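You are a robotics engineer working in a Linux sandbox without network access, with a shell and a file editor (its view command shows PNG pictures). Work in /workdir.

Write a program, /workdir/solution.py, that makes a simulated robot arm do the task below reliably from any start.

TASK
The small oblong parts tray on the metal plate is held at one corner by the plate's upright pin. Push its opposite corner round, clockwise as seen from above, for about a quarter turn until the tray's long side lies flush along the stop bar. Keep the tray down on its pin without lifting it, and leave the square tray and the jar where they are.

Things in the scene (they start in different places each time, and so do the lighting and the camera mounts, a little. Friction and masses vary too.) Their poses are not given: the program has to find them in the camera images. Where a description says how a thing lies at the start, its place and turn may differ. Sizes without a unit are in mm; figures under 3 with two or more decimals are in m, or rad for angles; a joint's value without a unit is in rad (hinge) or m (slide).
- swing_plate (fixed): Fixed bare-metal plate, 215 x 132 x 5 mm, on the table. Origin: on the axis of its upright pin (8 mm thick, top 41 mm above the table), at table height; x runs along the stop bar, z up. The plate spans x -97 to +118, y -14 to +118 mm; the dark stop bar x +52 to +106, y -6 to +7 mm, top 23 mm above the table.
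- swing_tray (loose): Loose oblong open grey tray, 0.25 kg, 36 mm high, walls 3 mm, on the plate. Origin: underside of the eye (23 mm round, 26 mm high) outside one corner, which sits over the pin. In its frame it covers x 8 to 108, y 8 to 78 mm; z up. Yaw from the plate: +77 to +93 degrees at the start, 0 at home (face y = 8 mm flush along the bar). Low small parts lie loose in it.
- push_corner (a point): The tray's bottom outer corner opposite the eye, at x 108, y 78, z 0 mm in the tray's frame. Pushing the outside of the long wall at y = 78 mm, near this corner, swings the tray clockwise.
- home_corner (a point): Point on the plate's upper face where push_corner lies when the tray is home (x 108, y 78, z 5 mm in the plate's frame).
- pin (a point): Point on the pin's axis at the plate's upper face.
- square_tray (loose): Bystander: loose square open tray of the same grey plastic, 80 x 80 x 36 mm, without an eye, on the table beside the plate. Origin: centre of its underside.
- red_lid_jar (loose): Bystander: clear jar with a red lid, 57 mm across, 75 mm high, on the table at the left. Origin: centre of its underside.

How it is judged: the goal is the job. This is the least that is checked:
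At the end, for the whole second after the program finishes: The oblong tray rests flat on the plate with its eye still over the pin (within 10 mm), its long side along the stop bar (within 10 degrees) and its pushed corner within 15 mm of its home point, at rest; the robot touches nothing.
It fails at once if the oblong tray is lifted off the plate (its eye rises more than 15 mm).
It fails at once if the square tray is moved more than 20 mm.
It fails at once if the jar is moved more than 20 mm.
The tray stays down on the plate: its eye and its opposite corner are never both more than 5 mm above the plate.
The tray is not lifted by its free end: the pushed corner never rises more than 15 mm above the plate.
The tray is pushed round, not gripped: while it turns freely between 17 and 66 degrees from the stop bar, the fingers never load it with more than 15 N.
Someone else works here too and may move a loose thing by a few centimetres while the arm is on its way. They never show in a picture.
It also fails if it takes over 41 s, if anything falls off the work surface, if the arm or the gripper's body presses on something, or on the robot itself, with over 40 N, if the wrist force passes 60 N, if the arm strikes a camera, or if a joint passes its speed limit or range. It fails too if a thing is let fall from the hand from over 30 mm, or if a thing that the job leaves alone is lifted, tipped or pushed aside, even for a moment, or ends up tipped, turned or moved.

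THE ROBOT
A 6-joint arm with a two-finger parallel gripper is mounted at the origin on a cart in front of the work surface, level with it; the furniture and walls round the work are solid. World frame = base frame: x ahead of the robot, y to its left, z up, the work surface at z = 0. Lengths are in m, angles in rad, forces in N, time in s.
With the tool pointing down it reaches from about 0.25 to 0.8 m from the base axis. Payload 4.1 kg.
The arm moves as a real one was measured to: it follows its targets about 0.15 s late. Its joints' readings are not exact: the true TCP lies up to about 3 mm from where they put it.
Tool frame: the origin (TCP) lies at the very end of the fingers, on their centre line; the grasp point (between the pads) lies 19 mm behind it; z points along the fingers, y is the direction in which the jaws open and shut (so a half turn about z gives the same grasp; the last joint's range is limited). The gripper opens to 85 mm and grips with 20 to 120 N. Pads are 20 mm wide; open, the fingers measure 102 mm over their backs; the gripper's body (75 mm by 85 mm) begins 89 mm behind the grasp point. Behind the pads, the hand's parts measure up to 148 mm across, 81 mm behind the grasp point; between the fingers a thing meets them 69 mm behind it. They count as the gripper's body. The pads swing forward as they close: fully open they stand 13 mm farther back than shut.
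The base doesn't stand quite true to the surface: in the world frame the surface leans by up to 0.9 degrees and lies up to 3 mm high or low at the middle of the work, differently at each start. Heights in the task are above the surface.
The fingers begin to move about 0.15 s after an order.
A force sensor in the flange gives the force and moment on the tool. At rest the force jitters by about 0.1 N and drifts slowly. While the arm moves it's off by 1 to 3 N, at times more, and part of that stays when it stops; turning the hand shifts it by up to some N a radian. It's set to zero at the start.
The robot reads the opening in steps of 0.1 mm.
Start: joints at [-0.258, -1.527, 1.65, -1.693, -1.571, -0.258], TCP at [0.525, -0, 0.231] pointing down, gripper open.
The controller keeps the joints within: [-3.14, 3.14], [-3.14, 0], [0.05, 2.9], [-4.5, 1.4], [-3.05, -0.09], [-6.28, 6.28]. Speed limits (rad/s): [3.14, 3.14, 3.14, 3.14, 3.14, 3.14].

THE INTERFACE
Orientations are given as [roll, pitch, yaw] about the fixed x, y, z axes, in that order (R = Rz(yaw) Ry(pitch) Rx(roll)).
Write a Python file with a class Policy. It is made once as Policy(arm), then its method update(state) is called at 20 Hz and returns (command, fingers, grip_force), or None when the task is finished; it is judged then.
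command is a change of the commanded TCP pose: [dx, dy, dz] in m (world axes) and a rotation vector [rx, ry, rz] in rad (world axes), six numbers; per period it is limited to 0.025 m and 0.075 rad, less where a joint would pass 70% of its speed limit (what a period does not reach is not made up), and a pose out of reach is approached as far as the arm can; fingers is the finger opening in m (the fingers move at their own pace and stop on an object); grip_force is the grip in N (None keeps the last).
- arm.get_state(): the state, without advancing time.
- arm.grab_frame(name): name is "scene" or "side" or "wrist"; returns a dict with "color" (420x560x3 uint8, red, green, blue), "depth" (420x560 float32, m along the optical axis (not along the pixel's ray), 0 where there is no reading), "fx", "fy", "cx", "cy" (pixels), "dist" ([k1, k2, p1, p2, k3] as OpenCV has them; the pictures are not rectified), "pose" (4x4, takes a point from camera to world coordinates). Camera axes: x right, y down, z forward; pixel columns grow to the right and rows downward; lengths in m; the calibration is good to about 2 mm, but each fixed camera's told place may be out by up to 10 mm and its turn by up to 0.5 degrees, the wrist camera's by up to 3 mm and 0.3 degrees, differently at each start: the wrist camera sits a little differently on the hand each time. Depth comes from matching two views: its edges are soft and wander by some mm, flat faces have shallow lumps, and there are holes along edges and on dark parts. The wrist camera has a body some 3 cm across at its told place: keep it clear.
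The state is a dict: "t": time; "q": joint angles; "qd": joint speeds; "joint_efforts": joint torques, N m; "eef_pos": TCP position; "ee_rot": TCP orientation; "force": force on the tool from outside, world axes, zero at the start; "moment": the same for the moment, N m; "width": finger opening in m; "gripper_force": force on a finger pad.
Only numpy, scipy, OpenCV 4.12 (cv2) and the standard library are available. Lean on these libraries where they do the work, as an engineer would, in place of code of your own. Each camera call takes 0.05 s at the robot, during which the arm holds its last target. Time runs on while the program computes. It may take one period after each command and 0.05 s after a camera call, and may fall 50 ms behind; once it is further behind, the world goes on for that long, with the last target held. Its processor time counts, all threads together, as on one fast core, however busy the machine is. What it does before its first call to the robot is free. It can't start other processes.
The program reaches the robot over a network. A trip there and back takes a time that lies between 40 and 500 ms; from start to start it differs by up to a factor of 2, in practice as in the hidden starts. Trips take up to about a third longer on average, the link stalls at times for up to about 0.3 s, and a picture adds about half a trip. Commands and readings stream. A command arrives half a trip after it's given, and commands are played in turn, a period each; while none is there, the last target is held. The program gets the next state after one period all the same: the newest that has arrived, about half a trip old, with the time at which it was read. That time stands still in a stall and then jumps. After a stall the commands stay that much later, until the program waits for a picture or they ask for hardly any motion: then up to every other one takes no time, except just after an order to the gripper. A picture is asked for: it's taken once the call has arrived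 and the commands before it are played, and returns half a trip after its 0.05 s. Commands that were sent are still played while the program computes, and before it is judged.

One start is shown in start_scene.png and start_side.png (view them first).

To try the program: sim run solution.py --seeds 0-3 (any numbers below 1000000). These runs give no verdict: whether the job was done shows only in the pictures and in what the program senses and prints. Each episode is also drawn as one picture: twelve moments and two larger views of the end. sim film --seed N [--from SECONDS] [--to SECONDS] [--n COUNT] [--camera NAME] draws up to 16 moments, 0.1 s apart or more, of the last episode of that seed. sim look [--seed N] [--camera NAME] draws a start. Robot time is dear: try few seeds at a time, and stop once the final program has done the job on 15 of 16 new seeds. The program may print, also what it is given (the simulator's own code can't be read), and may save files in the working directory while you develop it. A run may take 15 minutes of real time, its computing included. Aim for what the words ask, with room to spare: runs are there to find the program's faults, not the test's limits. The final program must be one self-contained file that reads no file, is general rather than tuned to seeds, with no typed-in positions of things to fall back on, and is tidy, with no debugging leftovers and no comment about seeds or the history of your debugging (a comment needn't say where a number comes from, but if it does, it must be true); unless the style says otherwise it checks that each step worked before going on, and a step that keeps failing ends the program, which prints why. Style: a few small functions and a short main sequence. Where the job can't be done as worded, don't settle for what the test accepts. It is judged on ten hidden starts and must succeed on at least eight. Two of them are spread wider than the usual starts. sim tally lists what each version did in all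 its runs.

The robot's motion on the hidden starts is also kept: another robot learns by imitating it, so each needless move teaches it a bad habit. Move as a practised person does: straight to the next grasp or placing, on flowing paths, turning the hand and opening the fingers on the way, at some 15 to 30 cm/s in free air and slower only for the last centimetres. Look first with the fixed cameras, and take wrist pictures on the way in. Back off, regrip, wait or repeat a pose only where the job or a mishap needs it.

View /workdir/start_scene.png

View /workdir/start_side.png

```bash
cd /workdir; ls -la; sim --help; sim run --help; sim look --help; sim film --help; nproc; python -V
```

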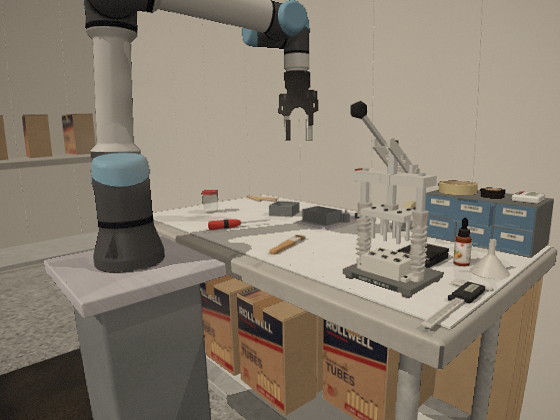

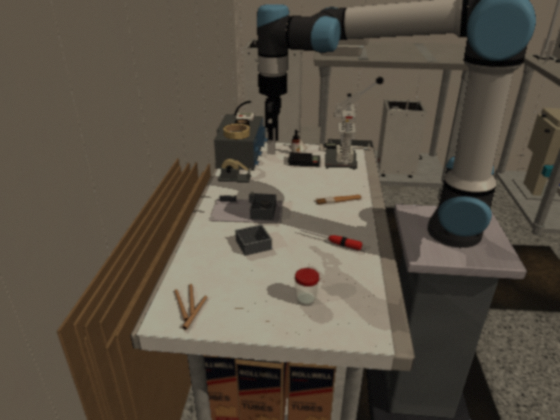

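```text
total 636
drwxr-xr-x  3 agent agent   4096 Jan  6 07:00 .
drwxr-xr-x 23 root  root    4096 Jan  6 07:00 ..
drwxr-xr-x  2 agent agent   4096 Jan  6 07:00 pics
-rw-r--r--  1 agent agent 357491 Jan  1  1970 start_scene.png
-rw-r--r--  1 agent agent 277858 Jan  1  1970 start_side.png
usage: sim [-h] {run,look,film,tally} ...

positional arguments:
  {run,look,film,tally}

options:
  -h, --help            show this help message and exit
usage: sim run [-h] [--seeds SEEDS] [--film] program

positional arguments:
  program

options:
  -h, --help     show this help message and exit
  --seeds SEEDS
  --film
usage: sim look [-h] [--seed SEED] [--camera CAMERA]

options:
  -h, --help       show this help message and exit
  --seed SEED
  --camera CAMERA
usage: sim film [-h] [--seed SEED] [--from START] [--to STOP] [--n N]
                [--camera CAMERA]

options:
  -h, --help       show this help message and exit
  --seed SEED
  --from START
  --to STOP
  --n N
  --camera CAMERA
4
Python 3.13.15
```

```bash
cd /workdir; sim look --seed 0 --camera wrist; sim look --seed 1 --camera wrist; sim look --seed 1; ls pics; sim tally
cat > grab.py <<'E'
import numpy as np, pickle, time, os
class Policy:
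    def __init__(s, arm):
        s.arm=arm
    def update(s, st):
        d={'st':st}
        for n in ('scene','side','wrist'):
            d[n]=s.arm.grab_frame(n); print(n, s.arm.get_state()['t'])
        i=0
        while os.path.exists(f'/workdir/data/g{i}.pkl'): i+=1
        pickle.dump(d,open(f'/workdir/data/g{i}.pkl','wb'))
        print(i,st)
        return None
E
mkdir -p data
```

```text
picture: /workdir/pics/look_1.png
picture: /workdir/pics/look_2.png
picture: /workdir/pics/look_3.png
look_1.png
look_2.png
look_3.png
no runs yet
```

View /workdir/pics/look_1.png

View /workdir/pics/look_2.png

View /workdir/pics/look_3.png

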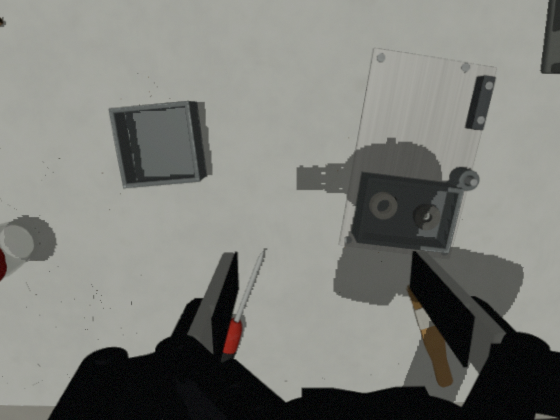

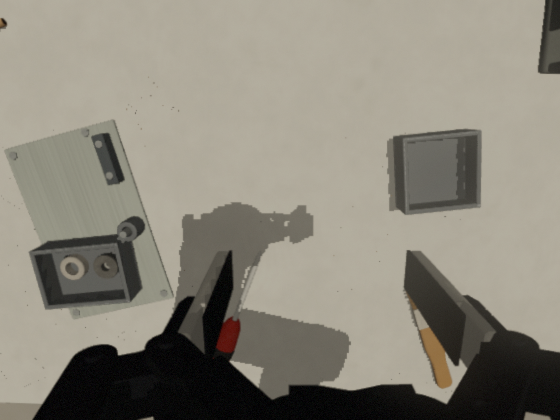

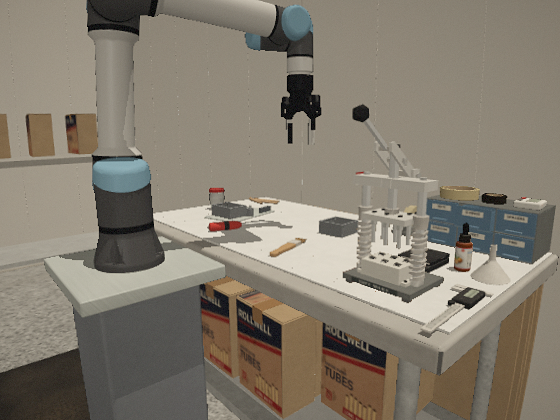

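```bash
cd /workdir; time sim run grab.py --seeds 0-7; ls data pics
```

```text
seed 0: ran (1.77 s)
  peaks (forces smoothed over 0.04 s; joint_speed as a share of its limit): {'wrist_N': 0.02, 'joint_speed': 0.0}
  printed:
    scene 0.1083
    side 0.2417
    wrist 0.4333
    0 {'t': 0.0, 'q': array([-0.258108, -1.527108,  1.649616, -1.6932  , -1.5708  , -0.25812 ]), 'qd': array([ 6.41593976e-04, -1.80204860e-04, -5.69325099e-04, -7.78597452e-04,
           -5.65424869e-05, -4.07286980e-04]), 'joint_efforts': array([-2.05561706e-01, -2.47494224e+01, -2.29568215e+01, -2.56344086e+00,
           -1.53058994e-02,  1.71954875e-02]), 'eef_pos': array([ 5.24980800e-01, -3.48130187e-06,  2.31154939e-01]), 'ee_rot': array([-3.14156957e+00,  1.01808248e-04,  1.20013664e-05]), 'force': array([0., 0., 0.]), 'moment': array([-4.26964389e-05, -6.00752536e-04,  3.63401457e-04]), 'gripper_force': 0.0, 'width': 0.085412}
seed 1: ran (1.72 s)
  peaks (forces smoothed over 0.04 s; joint_speed as a share of its limit): {'wrist_N': 0.02, 'joint_speed': 0.0}
  printed:
    scene 0.1083
    side 0.2417
    wrist 0.3917
    1 {'t': 0.0, 'q': array([-0.258096, -1.527096,  1.649604, -1.693212, -1.5708  , -0.258096]), 'qd': array([-7.62268427e-05,  2.65232284e-04, -5.21571556e-04, -8.18814203e-05,
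            1.31917686e-03,  6.87746108e-04]), 'joint_efforts': array([ -0.04909695, -24.42221969, -22.97430807,  -2.57274715,
             0.05232096,   0.03992581]), 'eef_pos': array([5.24989306e-01, 5.72977215e-07, 2.31155915e-01]), 'ee_rot': array([-3.14157264e+00,  9.02062690e-05,  1.07225873e-09]), 'force': array([0., 0., 0.]), 'moment': array([0.00696306, 0.00464177, 0.00262376]), 'gripper_force': 0.0, 'width': 0.085412}
seed 2: ran (1.77 s)
  peaks (forces smoothed over 0.04 s; joint_speed as a share of its limit): {'wrist_N': 0.03, 'joint_speed': 0.0}
  printed:
    scene 0.2083
    side 0.325
    wrist 0.45
    2 {'t': 0.0, 'q': array([-0.258084, -1.527096,  1.649604, -1.6932  , -1.570812, -0.258084]), 'qd': array([-0.0002593 , -0.00043458,  0.00059726,  0.00040271,  0.00093922,
           -0.00112823]), 'joint_efforts': array([-2.36996987e-01, -2.49357417e+01, -2.29476129e+01, -2.56001444e+00,
           -1.60322618e-02, -3.08671009e-02]), 'eef_pos': array([5.24984781e-01, 4.23812017e-06, 2.31154716e-01]), 'ee_rot': array([-3.14158118e+00,  1.04871820e-04,  1.41916634e-09]), 'force': array([0., 0., 0.]), 'moment': array([-0.00010689,  0.00101158,  0.00076283]), 'gripper_force': 0.0, 'width': 0.085412}
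seed 3: ran (1.73 s)
  peaks (forces smoothed over 0.04 s; joint_speed as a share of its limit): {'wrist_N': 0.03, 'joint_speed': 0.0}
  printed:
    scene 0.1083
    side 0.2667
    wrist 0.4
    3 {'t': 0.0, 'q': array([-0.258096, -1.527096,  1.649592, -1.6932  , -1.570776, -0.258096]), 'qd': array([-3.54391612e-04,  5.24119567e-04,  7.88213877e-05,  4.92699567e-04,
           -3.02548697e-04, -1.68052019e-04]), 'joint_efforts': array([ 1.17671186e-02, -2.55449206e+01, -2.29003962e+01, -2.48946419e+00,
            8.78735132e-03, -6.18073864e-03]), 'eef_pos': array([5.24991752e-01, 7.58562874e-06, 2.31160584e-01]), 'ee_rot': array([-3.14154943e+00,  8.40805070e-05,  8.78583650e-10]), 'force': array([0., 0., 0.]), 'moment': array([-0.00548163,  0.00085857,  0.00417879]), 'gripper_force': 0.0, 'width': 0.085412}
seed 4: ran (1.81 s)
  peaks (forces smoothed over 0.04 s; joint_speed as a share of its limit): {'wrist_N': 0.02, 'joint_speed': 0.0}
  printed:
    scene 0.1417
    side 0.3
    wrist 0.4667
    6 {'t': 0.0, 'q': array([-0.258096, -1.527096,  1.649604, -1.693188, -1.570788, -0.258096]), 'qd': array([-0.00014456,  0.00023891, -0.00062297, -0.00024659, -0.00085581,
           -0.00011614]), 'joint_efforts': array([ 1.83710034e-02, -2.46560004e+01, -2.29911772e+01, -2.55646002e+00,
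           -2.81708108e-02, -2.35070412e-02]), 'eef_pos': array([5.24983091e-01, 6.04268088e-06, 2.31153516e-01]), 'ee_rot': array([-3.14155491e+00,  1.10348453e-04,  1.59808367e-09]), 'force': array([0., 0., 0.]), 'moment': array([ 0.0009724 , -0.00181871,  0.00851067]), 'gripper_force': 0.0, 'width': 0.085412}
seed 5: ran (1.82 s)
  peaks (forces smoothed over 0.04 s; joint_speed as a share of its limit): {'wrist_N': 0.02, 'joint_speed': 0.0}
  printed:
    scene 0.0917
    side 0.375
    wrist 0.4917
    4 {'t': 0.0, 'q': array([-0.258096, -1.527108,  1.649604, -1.693212, -1.570788, -0.25812 ]), 'qd': array([ 5.95218666e-05,  8.95958459e-04, -7.78737252e-04, -4.82711101e-04,
            1.14609290e-05,  1.03082017e-04]), 'joint_efforts': array([-3.38378265e-01, -2.49052372e+01, -2.30151959e+01, -2.52935793e+00,
           -6.87385499e-02,  1.99902556e-02]), 'eef_pos': array([5.24989460e-01, 4.36142294e-06, 2.31162007e-01]), 'ee_rot': array([-3.14156410e+00,  7.55401702e-05,  2.40007441e-05]), 'force': array([0., 0., 0.]), 'moment': array([-0.00819059, -0.00288072, -0.00069877]), 'gripper_force': 0.0, 'width': 0.085412}
seed 6: ran (1.7 s)
  peaks (forces smoothed over 0.04 s; joint_speed as a share of its limit): {'wrist_N': 0.03, 'joint_speed': 0.0}
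  printed:
    scene 0.0917
    side 0.2667
    wrist 0.3833
    5 {'t': 0.0, 'q': array([-0.258108, -1.527108,  1.649604, -1.6932  , -1.570812, -0.258084]), 'qd': array([-5.21022241e-04,  9.37697478e-04, -1.36656555e-06, -9.49405216e-05,
           -5.35864661e-04,  1.30935310e-04]), 'joint_efforts': array([-1.60648109e-01, -2.45305482e+01, -2.29966394e+01, -2.52129731e+00,
            4.35705591e-02,  1.91604669e-02]), 'eef_pos': array([ 5.24983990e-01, -8.15274597e-06,  2.31160807e-01]), 'ee_rot': array([-3.14158424e+00,  9.32692508e-05, -2.39988843e-05]), 'force': array([0., 0., 0.]), 'moment': array([ 0.00101307, -0.00548127,  0.00377954]), 'gripper_force': 0.0, 'width': 0.085412}
seed 7: ran (1.72 s)
  peaks (forces smoothed over 0.04 s; joint_speed as a share of its limit): {'wrist_N': 0.02, 'joint_speed': 0.0}
  printed:
    scene 0.1
    side 0.25
    wrist 0.4
    7 {'t': 0.0, 'q': array([-0.258108, -1.527096,  1.649604, -1.693224, -1.570788, -0.258108]), 'qd': array([-6.24196179e-04, -2.44901023e-05, -4.32338762e-04,  3.58613158e-04,
            1.90186749e-04, -3.05772875e-04]), 'joint_efforts': array([ -0.25457236, -25.0783696 , -22.96826344,  -2.45584017,
            -0.05367364,  -0.05962986]), 'eef_pos': array([ 5.24993831e-01, -3.09227067e-06,  2.31157115e-01]), 'ee_rot': array([-3.14156410e+00,  7.55405128e-05,  7.44077910e-10]), 'force': array([0., 0., 0.]), 'moment': array([ 0.00645927, -0.00225143, -0.00596387]), 'gripper_force': 0.0, 'width': 0.085412}
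8 run
data:
g0.pkl
g1.pkl
g2.pkl
g3.pkl
g4.pkl
g5.pkl
g6.pkl
g7.pkl

pics:
look_1.png
look_2.png
look_3.png

real	0m9.069s
user	0m0.024s
sys	0m0.005s
```

```bash
cd /workdir; cat > v1.py <<'E'
import pickle,numpy as np,cv2
np.set_printoptions(precision=4,suppress=True)
def cloud(f):
    h,w=f['depth'].shape
    u,v=np.meshgrid(np.arange(w),np.arange(h))
    K=np.array([[f['fx'],0,f['cx']],[0,f['fy'],f['cy']],[0,0,1]])
    n=cv2.undistortPoints(np.stack([u,v],-1).reshape(-1,1,2).astype(np.float32),K,np.array(f['dist'],float)).reshape(h,w,2)
    P=np.dstack([n,np.ones((h,w))])*f['depth'][...,None]
    return P@f['pose'][:3,:3].T+f['pose'][:3,3]
def hm(f,lo=-.01,hi=.05):
    z=cloud(f)[...,2]
    im=cv2.applyColorMap(np.clip((z-lo)/(hi-lo)*255,0,255).astype(np.uint8),cv2.COLORMAP_TURBO)
    im[f['depth']==0]=0
    return im
if __name__=='__main__':
  rows=[]
  for i in range(8):
    d=pickle.load(open(f'data/g{i}.pkl','rb'))
    if i<2:
        for n in ('scene','side','wrist'):
            print(n,{k:v for k,v in d[n].items() if k not in('color','depth')})
    f=d['wrist']
    rows.append(np.hstack([f['color'][...,::-1],hm(f)]))
  cv2.imwrite('a.png',np.vstack([np.hstack(rows[i:i+2]) for i in (0,2,4,6)]))
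  rows=[]
  for i in range(2):
    d=pickle.load(open(f'data/g{i}.pkl','rb'))
    rows.append(np.hstack([hm(d['scene']),hm(d['side']),d['side']['color'][...,::-1]]))
  cv2.imwrite('b.png',np.vstack(rows))
E
python v1.py
```

View /workdir/a.png

View /workdir/b.png

```text
scene {'fx': 397.8944245396054, 'fy': 397.8944245396054, 'cx': 287.2438363922413, 'cy': 210.1165263189766, 'dist': array([-0.0858,  0.    ,  0.    ,  0.    ,  0.    ]), 'pose': array([[ 0.7425, -0.154 ,  0.6519, -0.3108],
       [-0.6686, -0.1114,  0.7353, -0.8816],
       [-0.0406, -0.9818, -0.1856,  0.2773],
       [ 0.    ,  0.    ,  0.    ,  1.    ]])}
side {'fx': 458.02129952205416, 'fy': 458.02129952205416, 'cx': 277.0630816002628, 'cy': 214.41411594552295, 'dist': array([-0.0121,  0.    ,  0.    ,  0.    ,  0.    ]), 'pose': array([[-0.9956, -0.0416,  0.0836,  0.3953],
       [-0.0929,  0.5287, -0.8437,  1.1666],
       [-0.0091, -0.8478, -0.5303,  0.7426],
       [ 0.    ,  0.    ,  0.    ,  1.    ]])}
wrist {'fx': 381.71241030965007, 'fy': 381.71241030965007, 'cx': 286.93740187681465, 'cy': 207.68441435908497, 'dist': array([-0.0442,  0.    ,  0.    ,  0.    ,  0.    ]), 'pose': array([[ 0.0001, -0.9681, -0.2506,  0.6004],
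       [-1.    ,  0.0001, -0.0009,  0.0181],
       [ 0.0009,  0.2506, -0.9681,  0.4195],
       [ 0.    ,  0.    ,  0.    ,  1.    ]])}
scene {'fx': 397.8944245396054, 'fy': 397.8944245396054, 'cx': 287.2438363922413, 'cy': 210.1165263189766, 'dist': array([-0.0858,  0.    ,  0.    ,  0.    ,  0.    ]), 'pose': array([[ 0.7442, -0.1454,  0.652 , -0.2895],
       [-0.6678, -0.1432,  0.7304, -0.8595],
       [-0.0129, -0.979 , -0.2037,  0.2917],
       [ 0.    ,  0.    ,  0.    ,  1.    ]])}
side {'fx': 458.02129952205416, 'fy': 458.02129952205416, 'cx': 277.0630816002628, 'cy': 214.41411594552295, 'dist': array([-0.0121,  0.    ,  0.    ,  0.    ,  0.    ]), 'pose': array([[-0.9971, -0.0465,  0.0595,  0.4222],
       [-0.0751,  0.5336, -0.8424,  1.178 ],
       [ 0.0074, -0.8445, -0.5355,  0.7544],
       [ 0.    ,  0.    ,  0.    ,  1.    ]])}
wrist {'fx': 381.71241030965007, 'fy': 381.71241030965007, 'cx': 286.93740187681465, 'cy': 207.68441435908497, 'dist': array([-0.0442,  0.    ,  0.    ,  0.    ,  0.    ]), 'pose': array([[ 0.0001, -0.9681, -0.2506,  0.6004],
       [-1.    ,  0.0001, -0.0009,  0.0181],
       [ 0.0009,  0.2506, -0.9681,  0.4195],
       [ 0.    ,  0.    ,  0.    ,  1.    ]])}
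```

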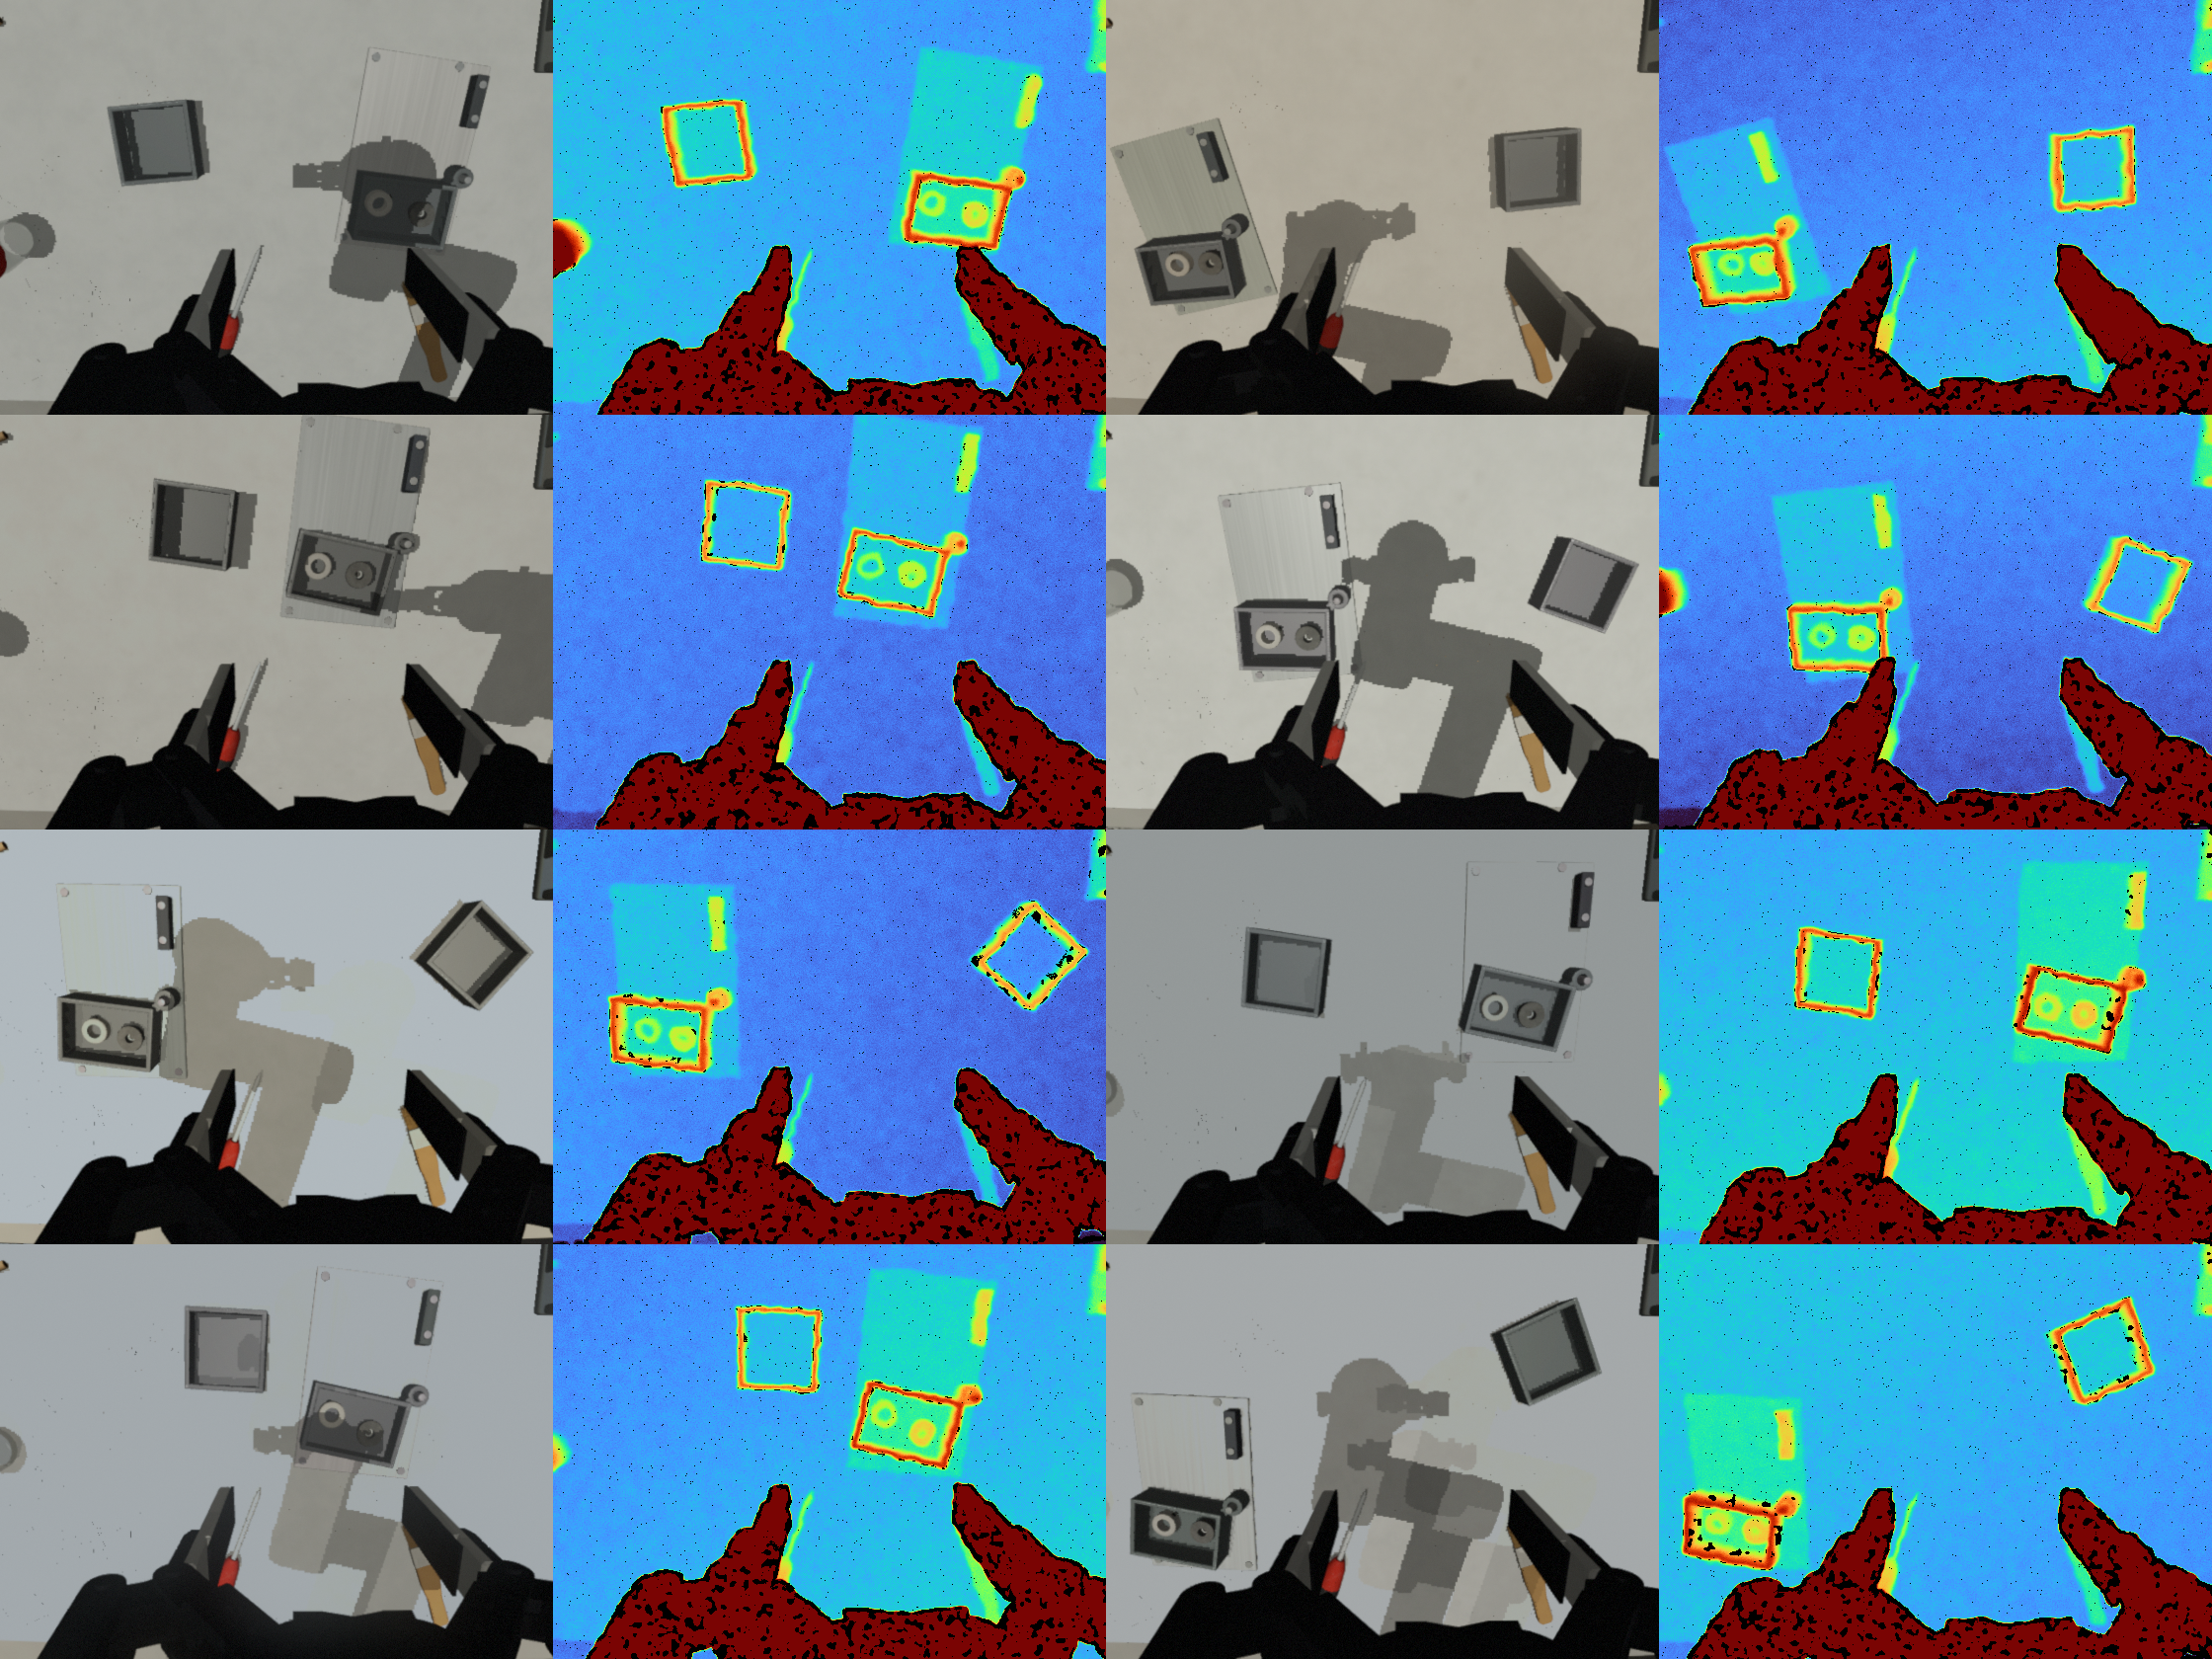

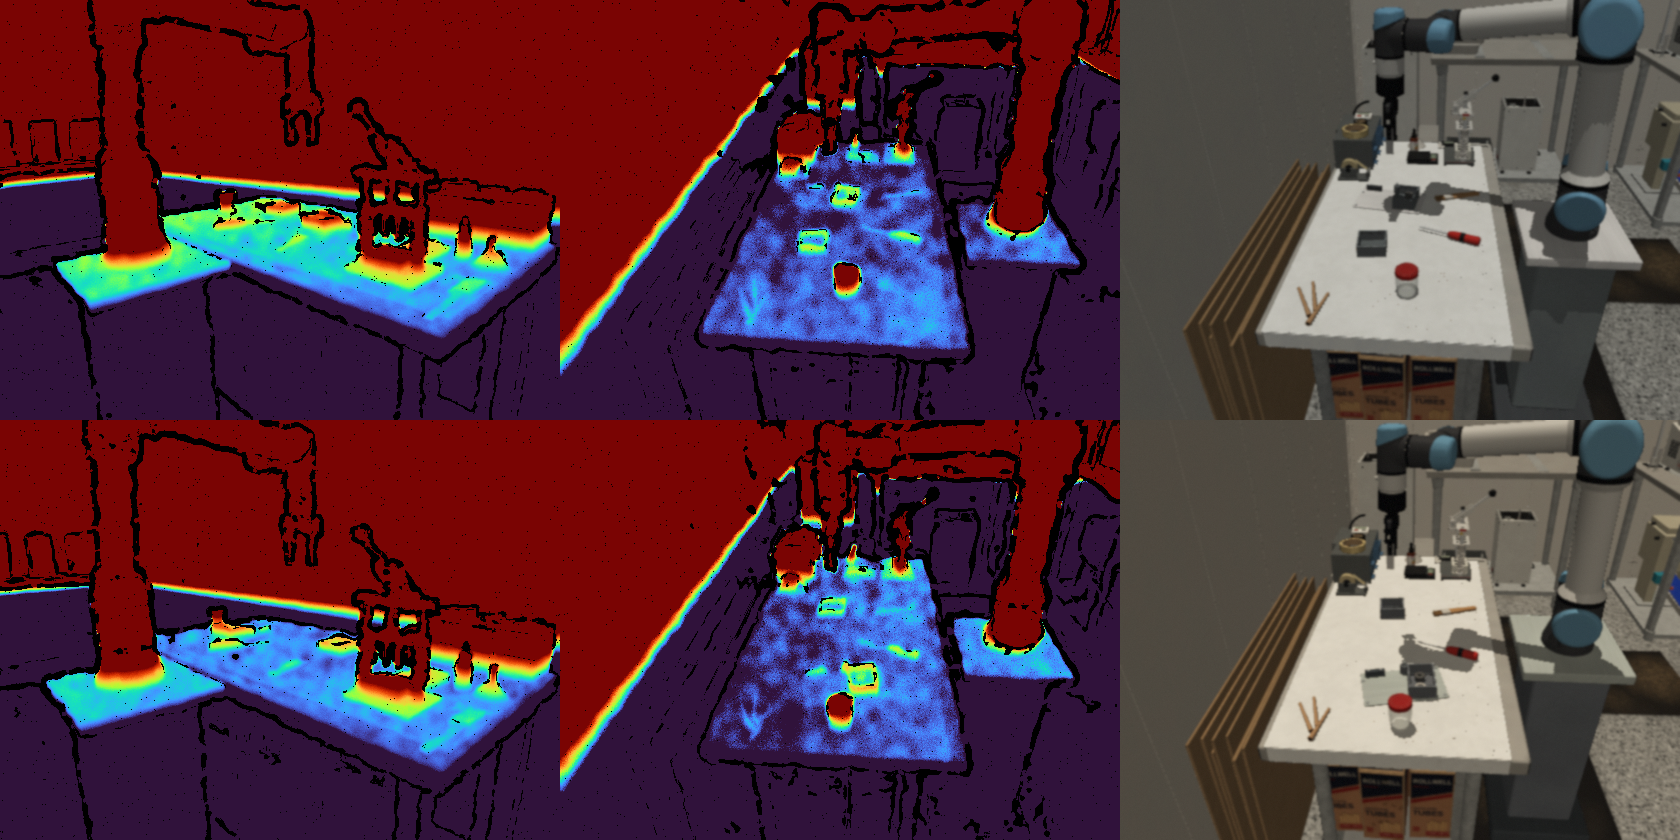

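```bash
cd /workdir; cat > v2.py <<'E'
from v1 import *
from scipy import ndimage as ni
def level(P):
    m=(abs(P[:,2])<.03)&(P[:,0]>.3)&(P[:,0]<.75)&(abs(P[:,1])<.45)
    Q=P[m][::7]; A=np.c_[Q[:,:2],np.ones(len(Q))]; c=np.array([0,0,np.median(Q[:,2])])
    for tol in (.01,.006,.004,.003):
        k=abs(Q[:,2]-A@c)<tol; c=np.linalg.lstsq(A[k],Q[k,2],rcond=None)[0]
    P=P.copy();P[:,2]-=P[:,:2]@c[:2]+c[2]; return P,c
rows=[]
for i in range(8):
    d=pickle.load(open(f'data/g{i}.pkl','rb'));r=[]
    for n in ('scene','side','wrist'):
        f=d[n];P=cloud(f)[f['depth']>0];P,c=level(P);print(i,n,c)
        P=P[P[:,2]<.12]
        ij=np.round(([.8,.5]-P[:,:2])/.002).astype(int);k=(ij>=0).all(1)&(ij<[270,420]).all(1)
        H=np.full((270,420),-1.);np.maximum.at(H,tuple(ij[k].T),P[k,2])
        dist,idx=ni.distance_transform_edt(H<-.5,return_indices=True);H=H[tuple(idx)]
        im=cv2.applyColorMap(np.clip((H+.005)/.05*255,0,255).astype(np.uint8),cv2.COLORMAP_TURBO);im[dist>2.5]=0
        r.append(im)
    rows.append(np.hstack(r))
cv2.imwrite('a.png',np.vstack(rows[:6]))
E
python v2.py
```

View /workdir/a.png

```text
0 scene [0.0037 0.0152 0.0099]
0 side [-0.0078  0.0082 -0.002 ]
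0 wrist [-0.      0.0077  0.0031]
1 scene [-0.0047  0.0014  0.0033]
1 side [-0.0158 -0.0056  0.0039]
1 wrist [-0.0128 -0.0046  0.0075]
2 scene [ 0.0126  0.0186 -0.0056]
2 side [ 0.0107  0.0132 -0.015 ]
2 wrist [ 0.0046  0.0032 -0.0031]
3 scene [ 0.0191 -0.0053 -0.0171]
3 side [ 0.0168 -0.0038 -0.0044]
3 wrist [ 0.0149  0.0017 -0.0084]
4 scene [ 0.0031  0.0086 -0.0063]
4 side [-0.0011  0.0136 -0.0029]
4 wrist [ 0.0011  0.0076 -0.0014]
5 scene [-0.0084 -0.0009  0.0138]
5 side [-0.005  -0.0005  0.0066]
5 wrist [-0.0106 -0.0009  0.0111]
6 scene [-0.0013 -0.0056  0.004 ]
6 side [-0.012   0.0008  0.0019]
6 wrist [-0.0087 -0.0068  0.0083]
7 scene [ 0.0015  0.0111 -0.0032]
7 side [ 0.0058  0.0106 -0.0024]
7 wrist [0.0051 0.0062 0.0017]
```

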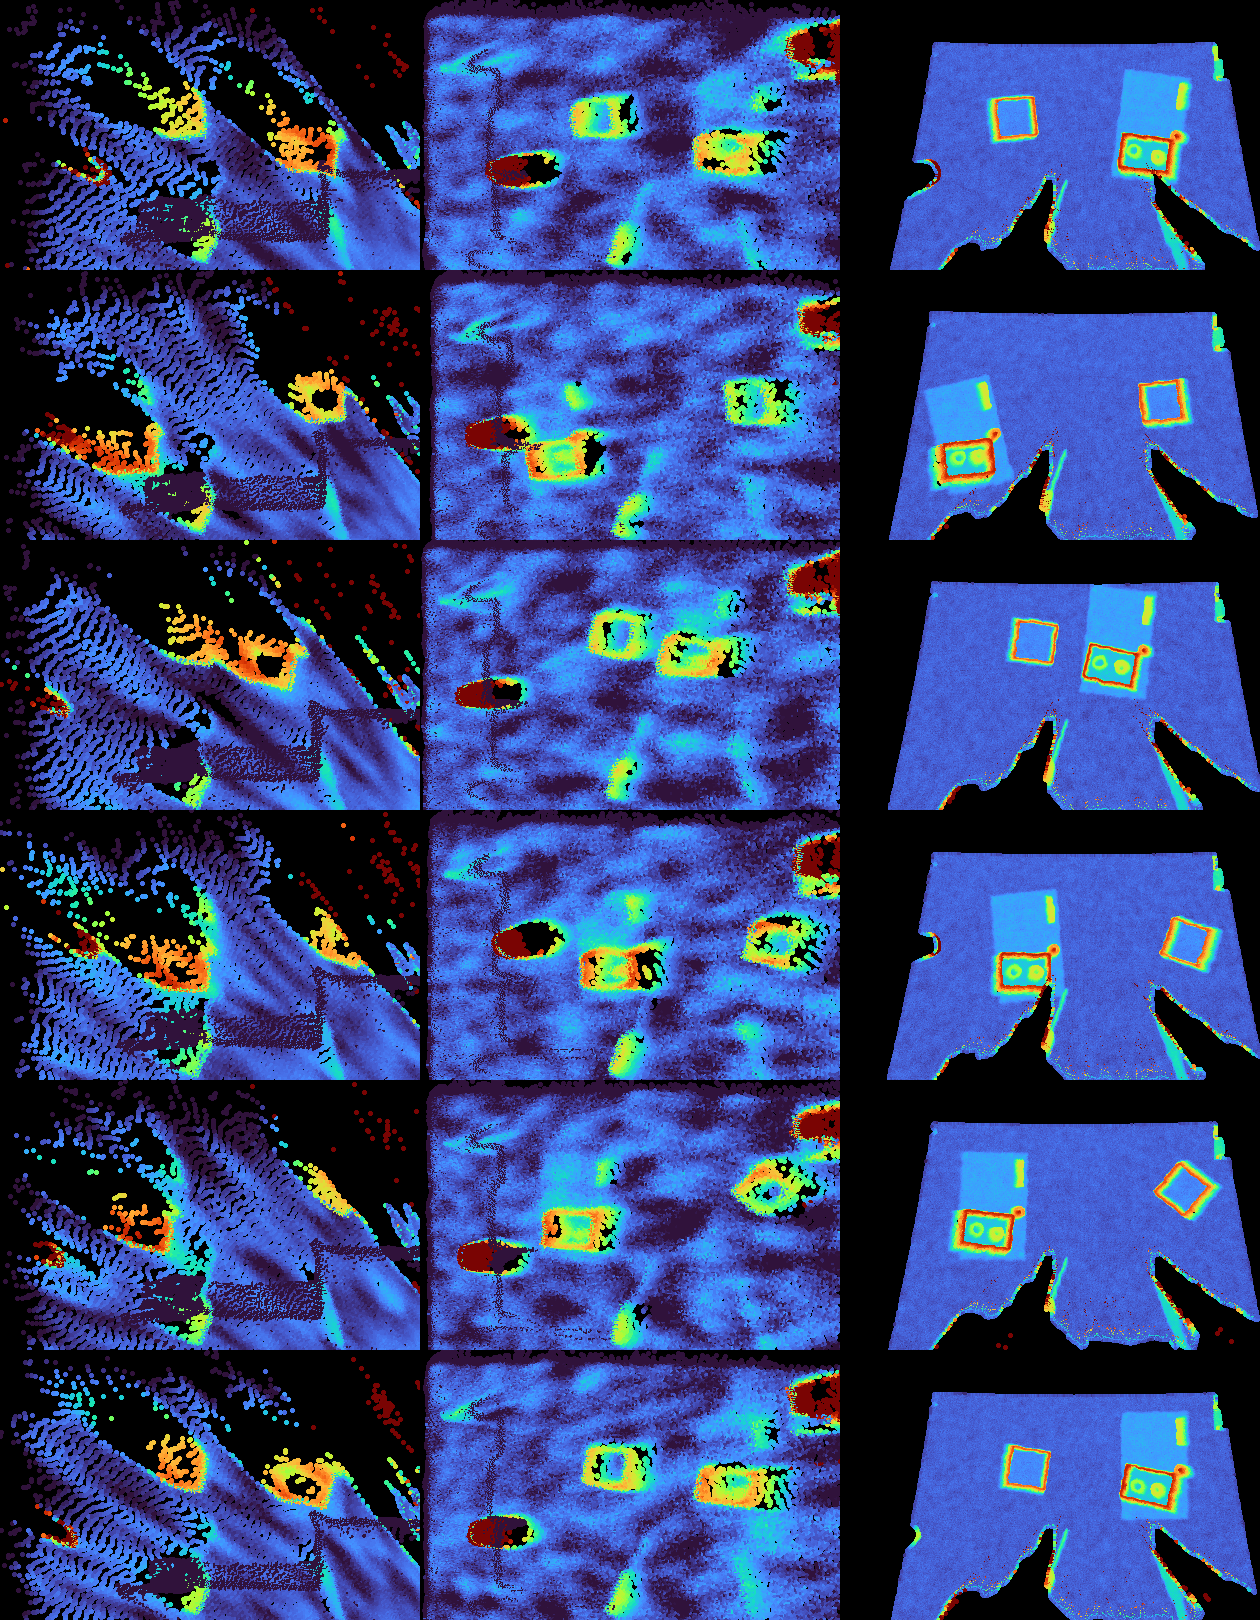

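```bash
cd /workdir; cat > probe.py <<'E'
import numpy as np, pickle
class Policy:
    def __init__(s, arm):
        s.arm=arm; s.g=s.run(); s.log=[]; s.fr=[]
    def pic(s,n):
        t=s.arm.get_state()['t']; f=s.arm.grab_frame(n); s.fr.append((n,t,s.arm.get_state(),f))
    def run(s):
        s.pic('wrist')
        for i in range(16):
            yield [0,.008,-.004,0,0,0]
            if i==9: s.pic('wrist')
        for i in range(16): yield [0]*6
        s.pic('wrist'); s.pic('scene'); s.pic('side')
        for i in range(12): yield [-.002,.002,-.007,0,0,-.06]
        for i in range(10): yield [0]*6
        s.pic('wrist')
    def update(s, st):
        c=next(s.g,None); s.log.append((st,c))
        if c is None:
            pickle.dump((s.log,s.fr),open('/workdir/data/probe.pkl','wb')); return None
        return np.array(c,float),0.0,40
E
sim run probe.py --seeds 1; cat > v3.py <<'E'
from v1 import *
from scipy.spatial.transform import Rotation as R
log,fr=pickle.load(open('data/probe.pkl','rb'))
c=log[0][0]['eef_pos'].copy()
for st,cm in log:
    print('%.3f'%st['t'],c,st['eef_pos'],st['ee_rot'][2].round(3),st['force'].round(1),round(st['width'],4))
    if cm: c=c+cm[:3]
for n,t,st,f in fr: print(n,t,st['t'],f['pose'][:3,3],st['eef_pos'])
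W=[x for x in fr if x[0]=='wrist']
im=np.vstack([np.hstack([x[3]['color'][...,::-1] for x in W]),np.hstack([hm(x[3]) for x in W])])
n,t,st,f=W[2]
P=cloud(f)[f['depth']>0]; P=(P-st['eef_pos'])@R.from_euler('xyz',st['ee_rot']).as_matrix()
P=P[P[:,2]<.02]*1000
for z in range(10,-120,-5):
    Q=P[(P[:,2]<=z)&(P[:,2]>z-5)]
    if len(Q): print(z,len(Q),np.percentile(Q[:,1],[1,99]).round(1),np.percentile(Q[:,0],[50,98]).round(1))
s=[cv2.resize(fr[3][3]['color'][20:180,200:400,::-1],(560,420)),cv2.resize(fr[4][3]['color'][60:220,160:360,::-1],(560,420))]
cv2.imwrite('a.png',np.vstack([im,np.hstack(s+[s[0]*0]*2)]))
E
python v3.py
```

View /workdir/a.png

```text
seed 1: ran (4.89 s)
  peaks (forces smoothed over 0.04 s; joint_speed as a share of its limit): {'wrist_N': 1.27, 'joint_speed': 0.4}
seed 1 drawn, picture: /workdir/pics/film_9_1.png
1 run
0.000 [0.525  0.     0.2312] [0.525  0.     0.2312] 0.0 [0. 0. 0.] 0.0854
0.150 [0.525  0.008  0.2272] [ 0.525  -0.      0.2312] -0.0 [ 0.1 -0.   0. ] 0.0854
0.200 [0.525  0.016  0.2232] [ 0.525  -0.      0.2312] 0.0 [-0.1 -0.1 -0.2] 0.0854
0.242 [0.525  0.024  0.2192] [0.525  0.0002 0.2311] -0.0 [ 0.1 -1.   0.5] 0.0854
0.300 [0.525  0.032  0.2152] [0.5251 0.0026 0.2299] -0.0 [-0.1 -1.2  1. ] 0.0854
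0.350 [0.525  0.04   0.2112] [0.5252 0.0072 0.2275] -0.001 [ 0.  -0.9  0.9] 0.084
0.400 [0.525  0.048  0.2072] [0.5252 0.0134 0.2244] -0.001 [ 0.4 -0.8  1. ] 0.077
0.458 [0.525  0.056  0.2032] [0.5252 0.0217 0.2203] -0.0 [-0.3 -0.6  0.1] 0.0683
0.500 [0.525  0.064  0.1992] [0.5252 0.028  0.2171] -0.0 [0.  0.3 0.8] 0.062
0.550 [0.525  0.072  0.1952] [0.5252 0.0358 0.2132] -0.0 [0.4 0.6 0.8] 0.0545
0.600 [0.525  0.08   0.1912] [0.5252 0.0437 0.2093] -0.0 [ 0.2 -0.   0. ] 0.047
0.825 [0.525  0.088  0.1872] [0.525  0.0749 0.1937] 0.001 [-0.   0.9 -0.5] 0.0132
0.883 [0.525  0.096  0.1832] [0.5249 0.0777 0.1923] 0.001 [-0.2  0.2 -0.2] 0.0045
0.933 [0.525  0.104  0.1792] [0.5251 0.0799 0.1912] 0.0 [-0.5 -0.9  0.6] 0.0001
0.975 [0.525  0.112  0.1752] [0.5252 0.0832 0.1896] -0.0 [ 0.6 -1.3  0.5] 0.0
1.033 [0.525  0.12   0.1712] [0.5252 0.0896 0.1864] -0.0 [-0.2 -1.3  1.3] 0.0
1.075 [0.525  0.128  0.1672] [0.5252 0.0947 0.1838] -0.0 [-0.4  0.   0.5] 0.0
1.125 [0.525  0.128  0.1672] [0.5252 0.1013 0.1805] -0.0 [ 0.1 -0.4  0.1] 0.0
1.175 [0.525  0.128  0.1672] [0.5252 0.1085 0.1769] -0.0 [-0.8 -0.2 -0.5] 0.0
1.233 [0.525  0.128  0.1672] [0.5251 0.1168 0.1727] -0.0 [-0.2  1.3 -0.5] 0.0
1.283 [0.525  0.128  0.1672] [0.525  0.1219 0.1702] 0.0 [ 0.2  1.2 -0.1] 0.0
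1.325 [0.525  0.128  0.1672] [0.5249 0.1244 0.1689] 0.001 [0.1 0.9 0.2] 0.0
1.375 [0.525  0.128  0.1672] [0.5249 0.1262 0.168 ] 0.0 [0.1 0.4 0.3] 0.0
1.425 [0.525  0.128  0.1672] [0.5249 0.1271 0.1676] 0.0 [0.5 0.1 0.1] 0.0
1.467 [0.525  0.128  0.1672] [0.5249 0.1275 0.1674] 0.0 [0.2 0.1 0.1] 0.0
1.525 [0.525  0.128  0.1672] [0.525  0.1278 0.1673] 0.0 [ 0.2 -0.3  0.3] 0.0
1.575 [0.525  0.128  0.1672] [0.525  0.1279 0.1672] 0.0 [ 0.3 -0.1  0.1] 0.0
1.625 [0.525  0.128  0.1672] [0.525  0.1279 0.1672] 0.0 [ 0.1 -0.2  0.4] 0.0
1.683 [0.525  0.128  0.1672] [0.525  0.128  0.1672] 0.0 [ 0.1 -0.4  0.3] 0.0
1.733 [0.525  0.128  0.1672] [0.525  0.128  0.1672] -0.0 [ 0.3 -0.1  0.4] 0.0
1.775 [0.525  0.128  0.1672] [0.525  0.128  0.1672] 0.0 [ 0.2 -0.1  0.3] 0.0
1.825 [0.525  0.128  0.1672] [0.525  0.128  0.1671] 0.0 [ 0.  -0.2  0.1] 0.0
1.883 [0.525  0.128  0.1672] [0.525  0.128  0.1672] 0.0 [-0.  -0.2  0.3] 0.0
2.367 [0.523  0.13   0.1602] [0.525  0.128  0.1672] 0.0 [ 0.3 -0.4  0.1] 0.0
2.417 [0.521  0.132  0.1532] [0.525  0.128  0.1672] -0.0 [ 0.2 -0.4  0.6] 0.0
2.467 [0.519  0.134  0.1462] [0.5248 0.1283 0.1662] -0.01 [ 0.3 -1.   1.3] 0.0
2.517 [0.517  0.136  0.1392] [0.5241 0.1292 0.1632] -0.038 [ 0.  -0.2  2. ] 0.0
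2.567 [0.515  0.138  0.1322] [0.5228 0.1305 0.1586] -0.076 [ 0.1 -0.   0.1] 0.0
2.600 [0.513  0.14   0.1252] [0.5217 0.1315 0.155 ] -0.107 [-0.5  0.2  0.9] 0.0
2.667 [0.511  0.142  0.1182] [0.5194 0.1338 0.1468] -0.176 [-0.4 -0.3  1.6] 0.0
2.717 [0.509  0.144  0.1112] [0.5175 0.1357 0.1402] -0.232 [-0.4 -1.2  0.8] 0.0
2.758 [0.507  0.146  0.1042] [0.5159 0.1373 0.1345] -0.28 [-1.5 -0.9  1.9] 0.0
2.808 [0.505  0.148  0.0972] [0.5139 0.1393 0.1277] -0.338 [-1.3 -0.9  1.5] 0.0
2.850 [0.503  0.15   0.0902] [0.5123 0.1409 0.1219] -0.388 [-0.8 -0.9  0.6] 0.0
2.917 [0.501  0.152  0.0832] [0.5096 0.1436 0.1126] -0.467 [-2.2 -1.3  0.2] 0.0
2.967 [0.501  0.152  0.0832] [0.5076 0.1456 0.1056] -0.527 [-2.8 -0.7  0.5] 0.0
3.008 [0.501  0.152  0.0832] [0.506  0.1473 0.0997] -0.577 [-3.1 -0.6  0.4] 0.0
3.058 [0.501  0.152  0.0832] [0.5039 0.1491 0.0931] -0.632 [-3.  -1.2 -1.2] 0.0
3.108 [0.501  0.152  0.0832] [0.5024 0.1504 0.0885] -0.67 [-2.6 -1.1 -1.1] 0.0
3.158 [0.501  0.152  0.0832] [0.5016 0.1512 0.0859] -0.693 [-2.4 -1.1 -0.4] 0.0
3.217 [0.501  0.152  0.0832] [0.5013 0.1516 0.0845] -0.707 [-2.5 -0.6  0.2] 0.0
3.267 [0.501  0.152  0.0832] [0.5011 0.1518 0.0838] -0.713 [-2.8 -0.7 -0. ] 0.0
3.317 [0.501  0.152  0.0832] [0.501  0.1519 0.0835] -0.716 [-3.  -0.7  0.3] 0.0
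3.358 [0.501  0.152  0.0832] [0.501  0.1519 0.0833] -0.718 [-3.3 -0.6  0.2] 0.0
3.408 [0.501  0.152  0.0832] [0.501  0.152  0.0833] -0.719 [-2.8 -0.9  0.6] 0.0
wrist 0.0 0.1083 [0.6004 0.0181 0.4195] [0.525  0.     0.2311]
wrist 0.6 0.7833 [0.6006 0.0751 0.3911] [0.5251 0.0714 0.1954]
wrist 1.8833 2.0417 [0.6004 0.1461 0.3555] [0.525  0.128  0.1672]
scene 2.0417 2.1833 [-0.2895 -0.8595  0.2917] [0.525  0.128  0.1672]
side 2.1833 2.3083 [0.4222 1.178  0.7544] [0.525  0.128  0.1672]
wrist 3.4083 3.5667 [0.5696 0.1159 0.2716] [0.501  0.152  0.0832]
10 19 [-7.8 11.4] [3.7 5.5]
5 25 [-70.3  12. ] [2.6 6.9]
0 52 [-80.3  70.8] [6.2 8.8]
-5 82 [-64.1  83. ] [8.9 9.9]
-10 107 [-15.9   7.5] [9.2 9.7]
-15 128 [-15.   60.2] [9.1 9.8]
-20 150 [-50.9  22.3] [8.9 9.7]
-25 151 [-9.9 61.2] [8.8 9.4]
-30 194 [-15.7  23.6] [8.7 9.4]
-35 214 [-15.8  40.2] [8.5 9.4]
-40 228 [-33.8  34.1] [8.4 9.4]
-45 321 [-37.8  49.4] [8.2 9.5]
-50 442 [-26.2  42.6] [7.7 9.4]
-55 654 [-45.5  45.3] [6.1 9.4]
-60 571 [-47.  60.] [5.9 9.3]
-65 360 [-51.3  56.3] [7.  9.4]
-70 317 [-73.   58.1] [ 6.5 10.8]
-75 598 [-54.2  49.3] [ 8.9 12.4]
-80 1358 [-43.4  43.4] [10.1 12.5]
-85 2083 [-41.3  41. ] [10.2 12. ]
-90 3803 [-42.2  38.1] [ 5.7 11.6]
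-95 2430 [-46.4  45.2] [10.2 14. ]
-100 2930 [-50.3  44.3] [10.6 16.2]
-105 4075 [-52.7  46.6] [10.5 16.3]
-110 3986 [-57.5  46.9] [10.5 16.4]
-115 3912 [-59.5  44.6] [10.9 16.5]
```

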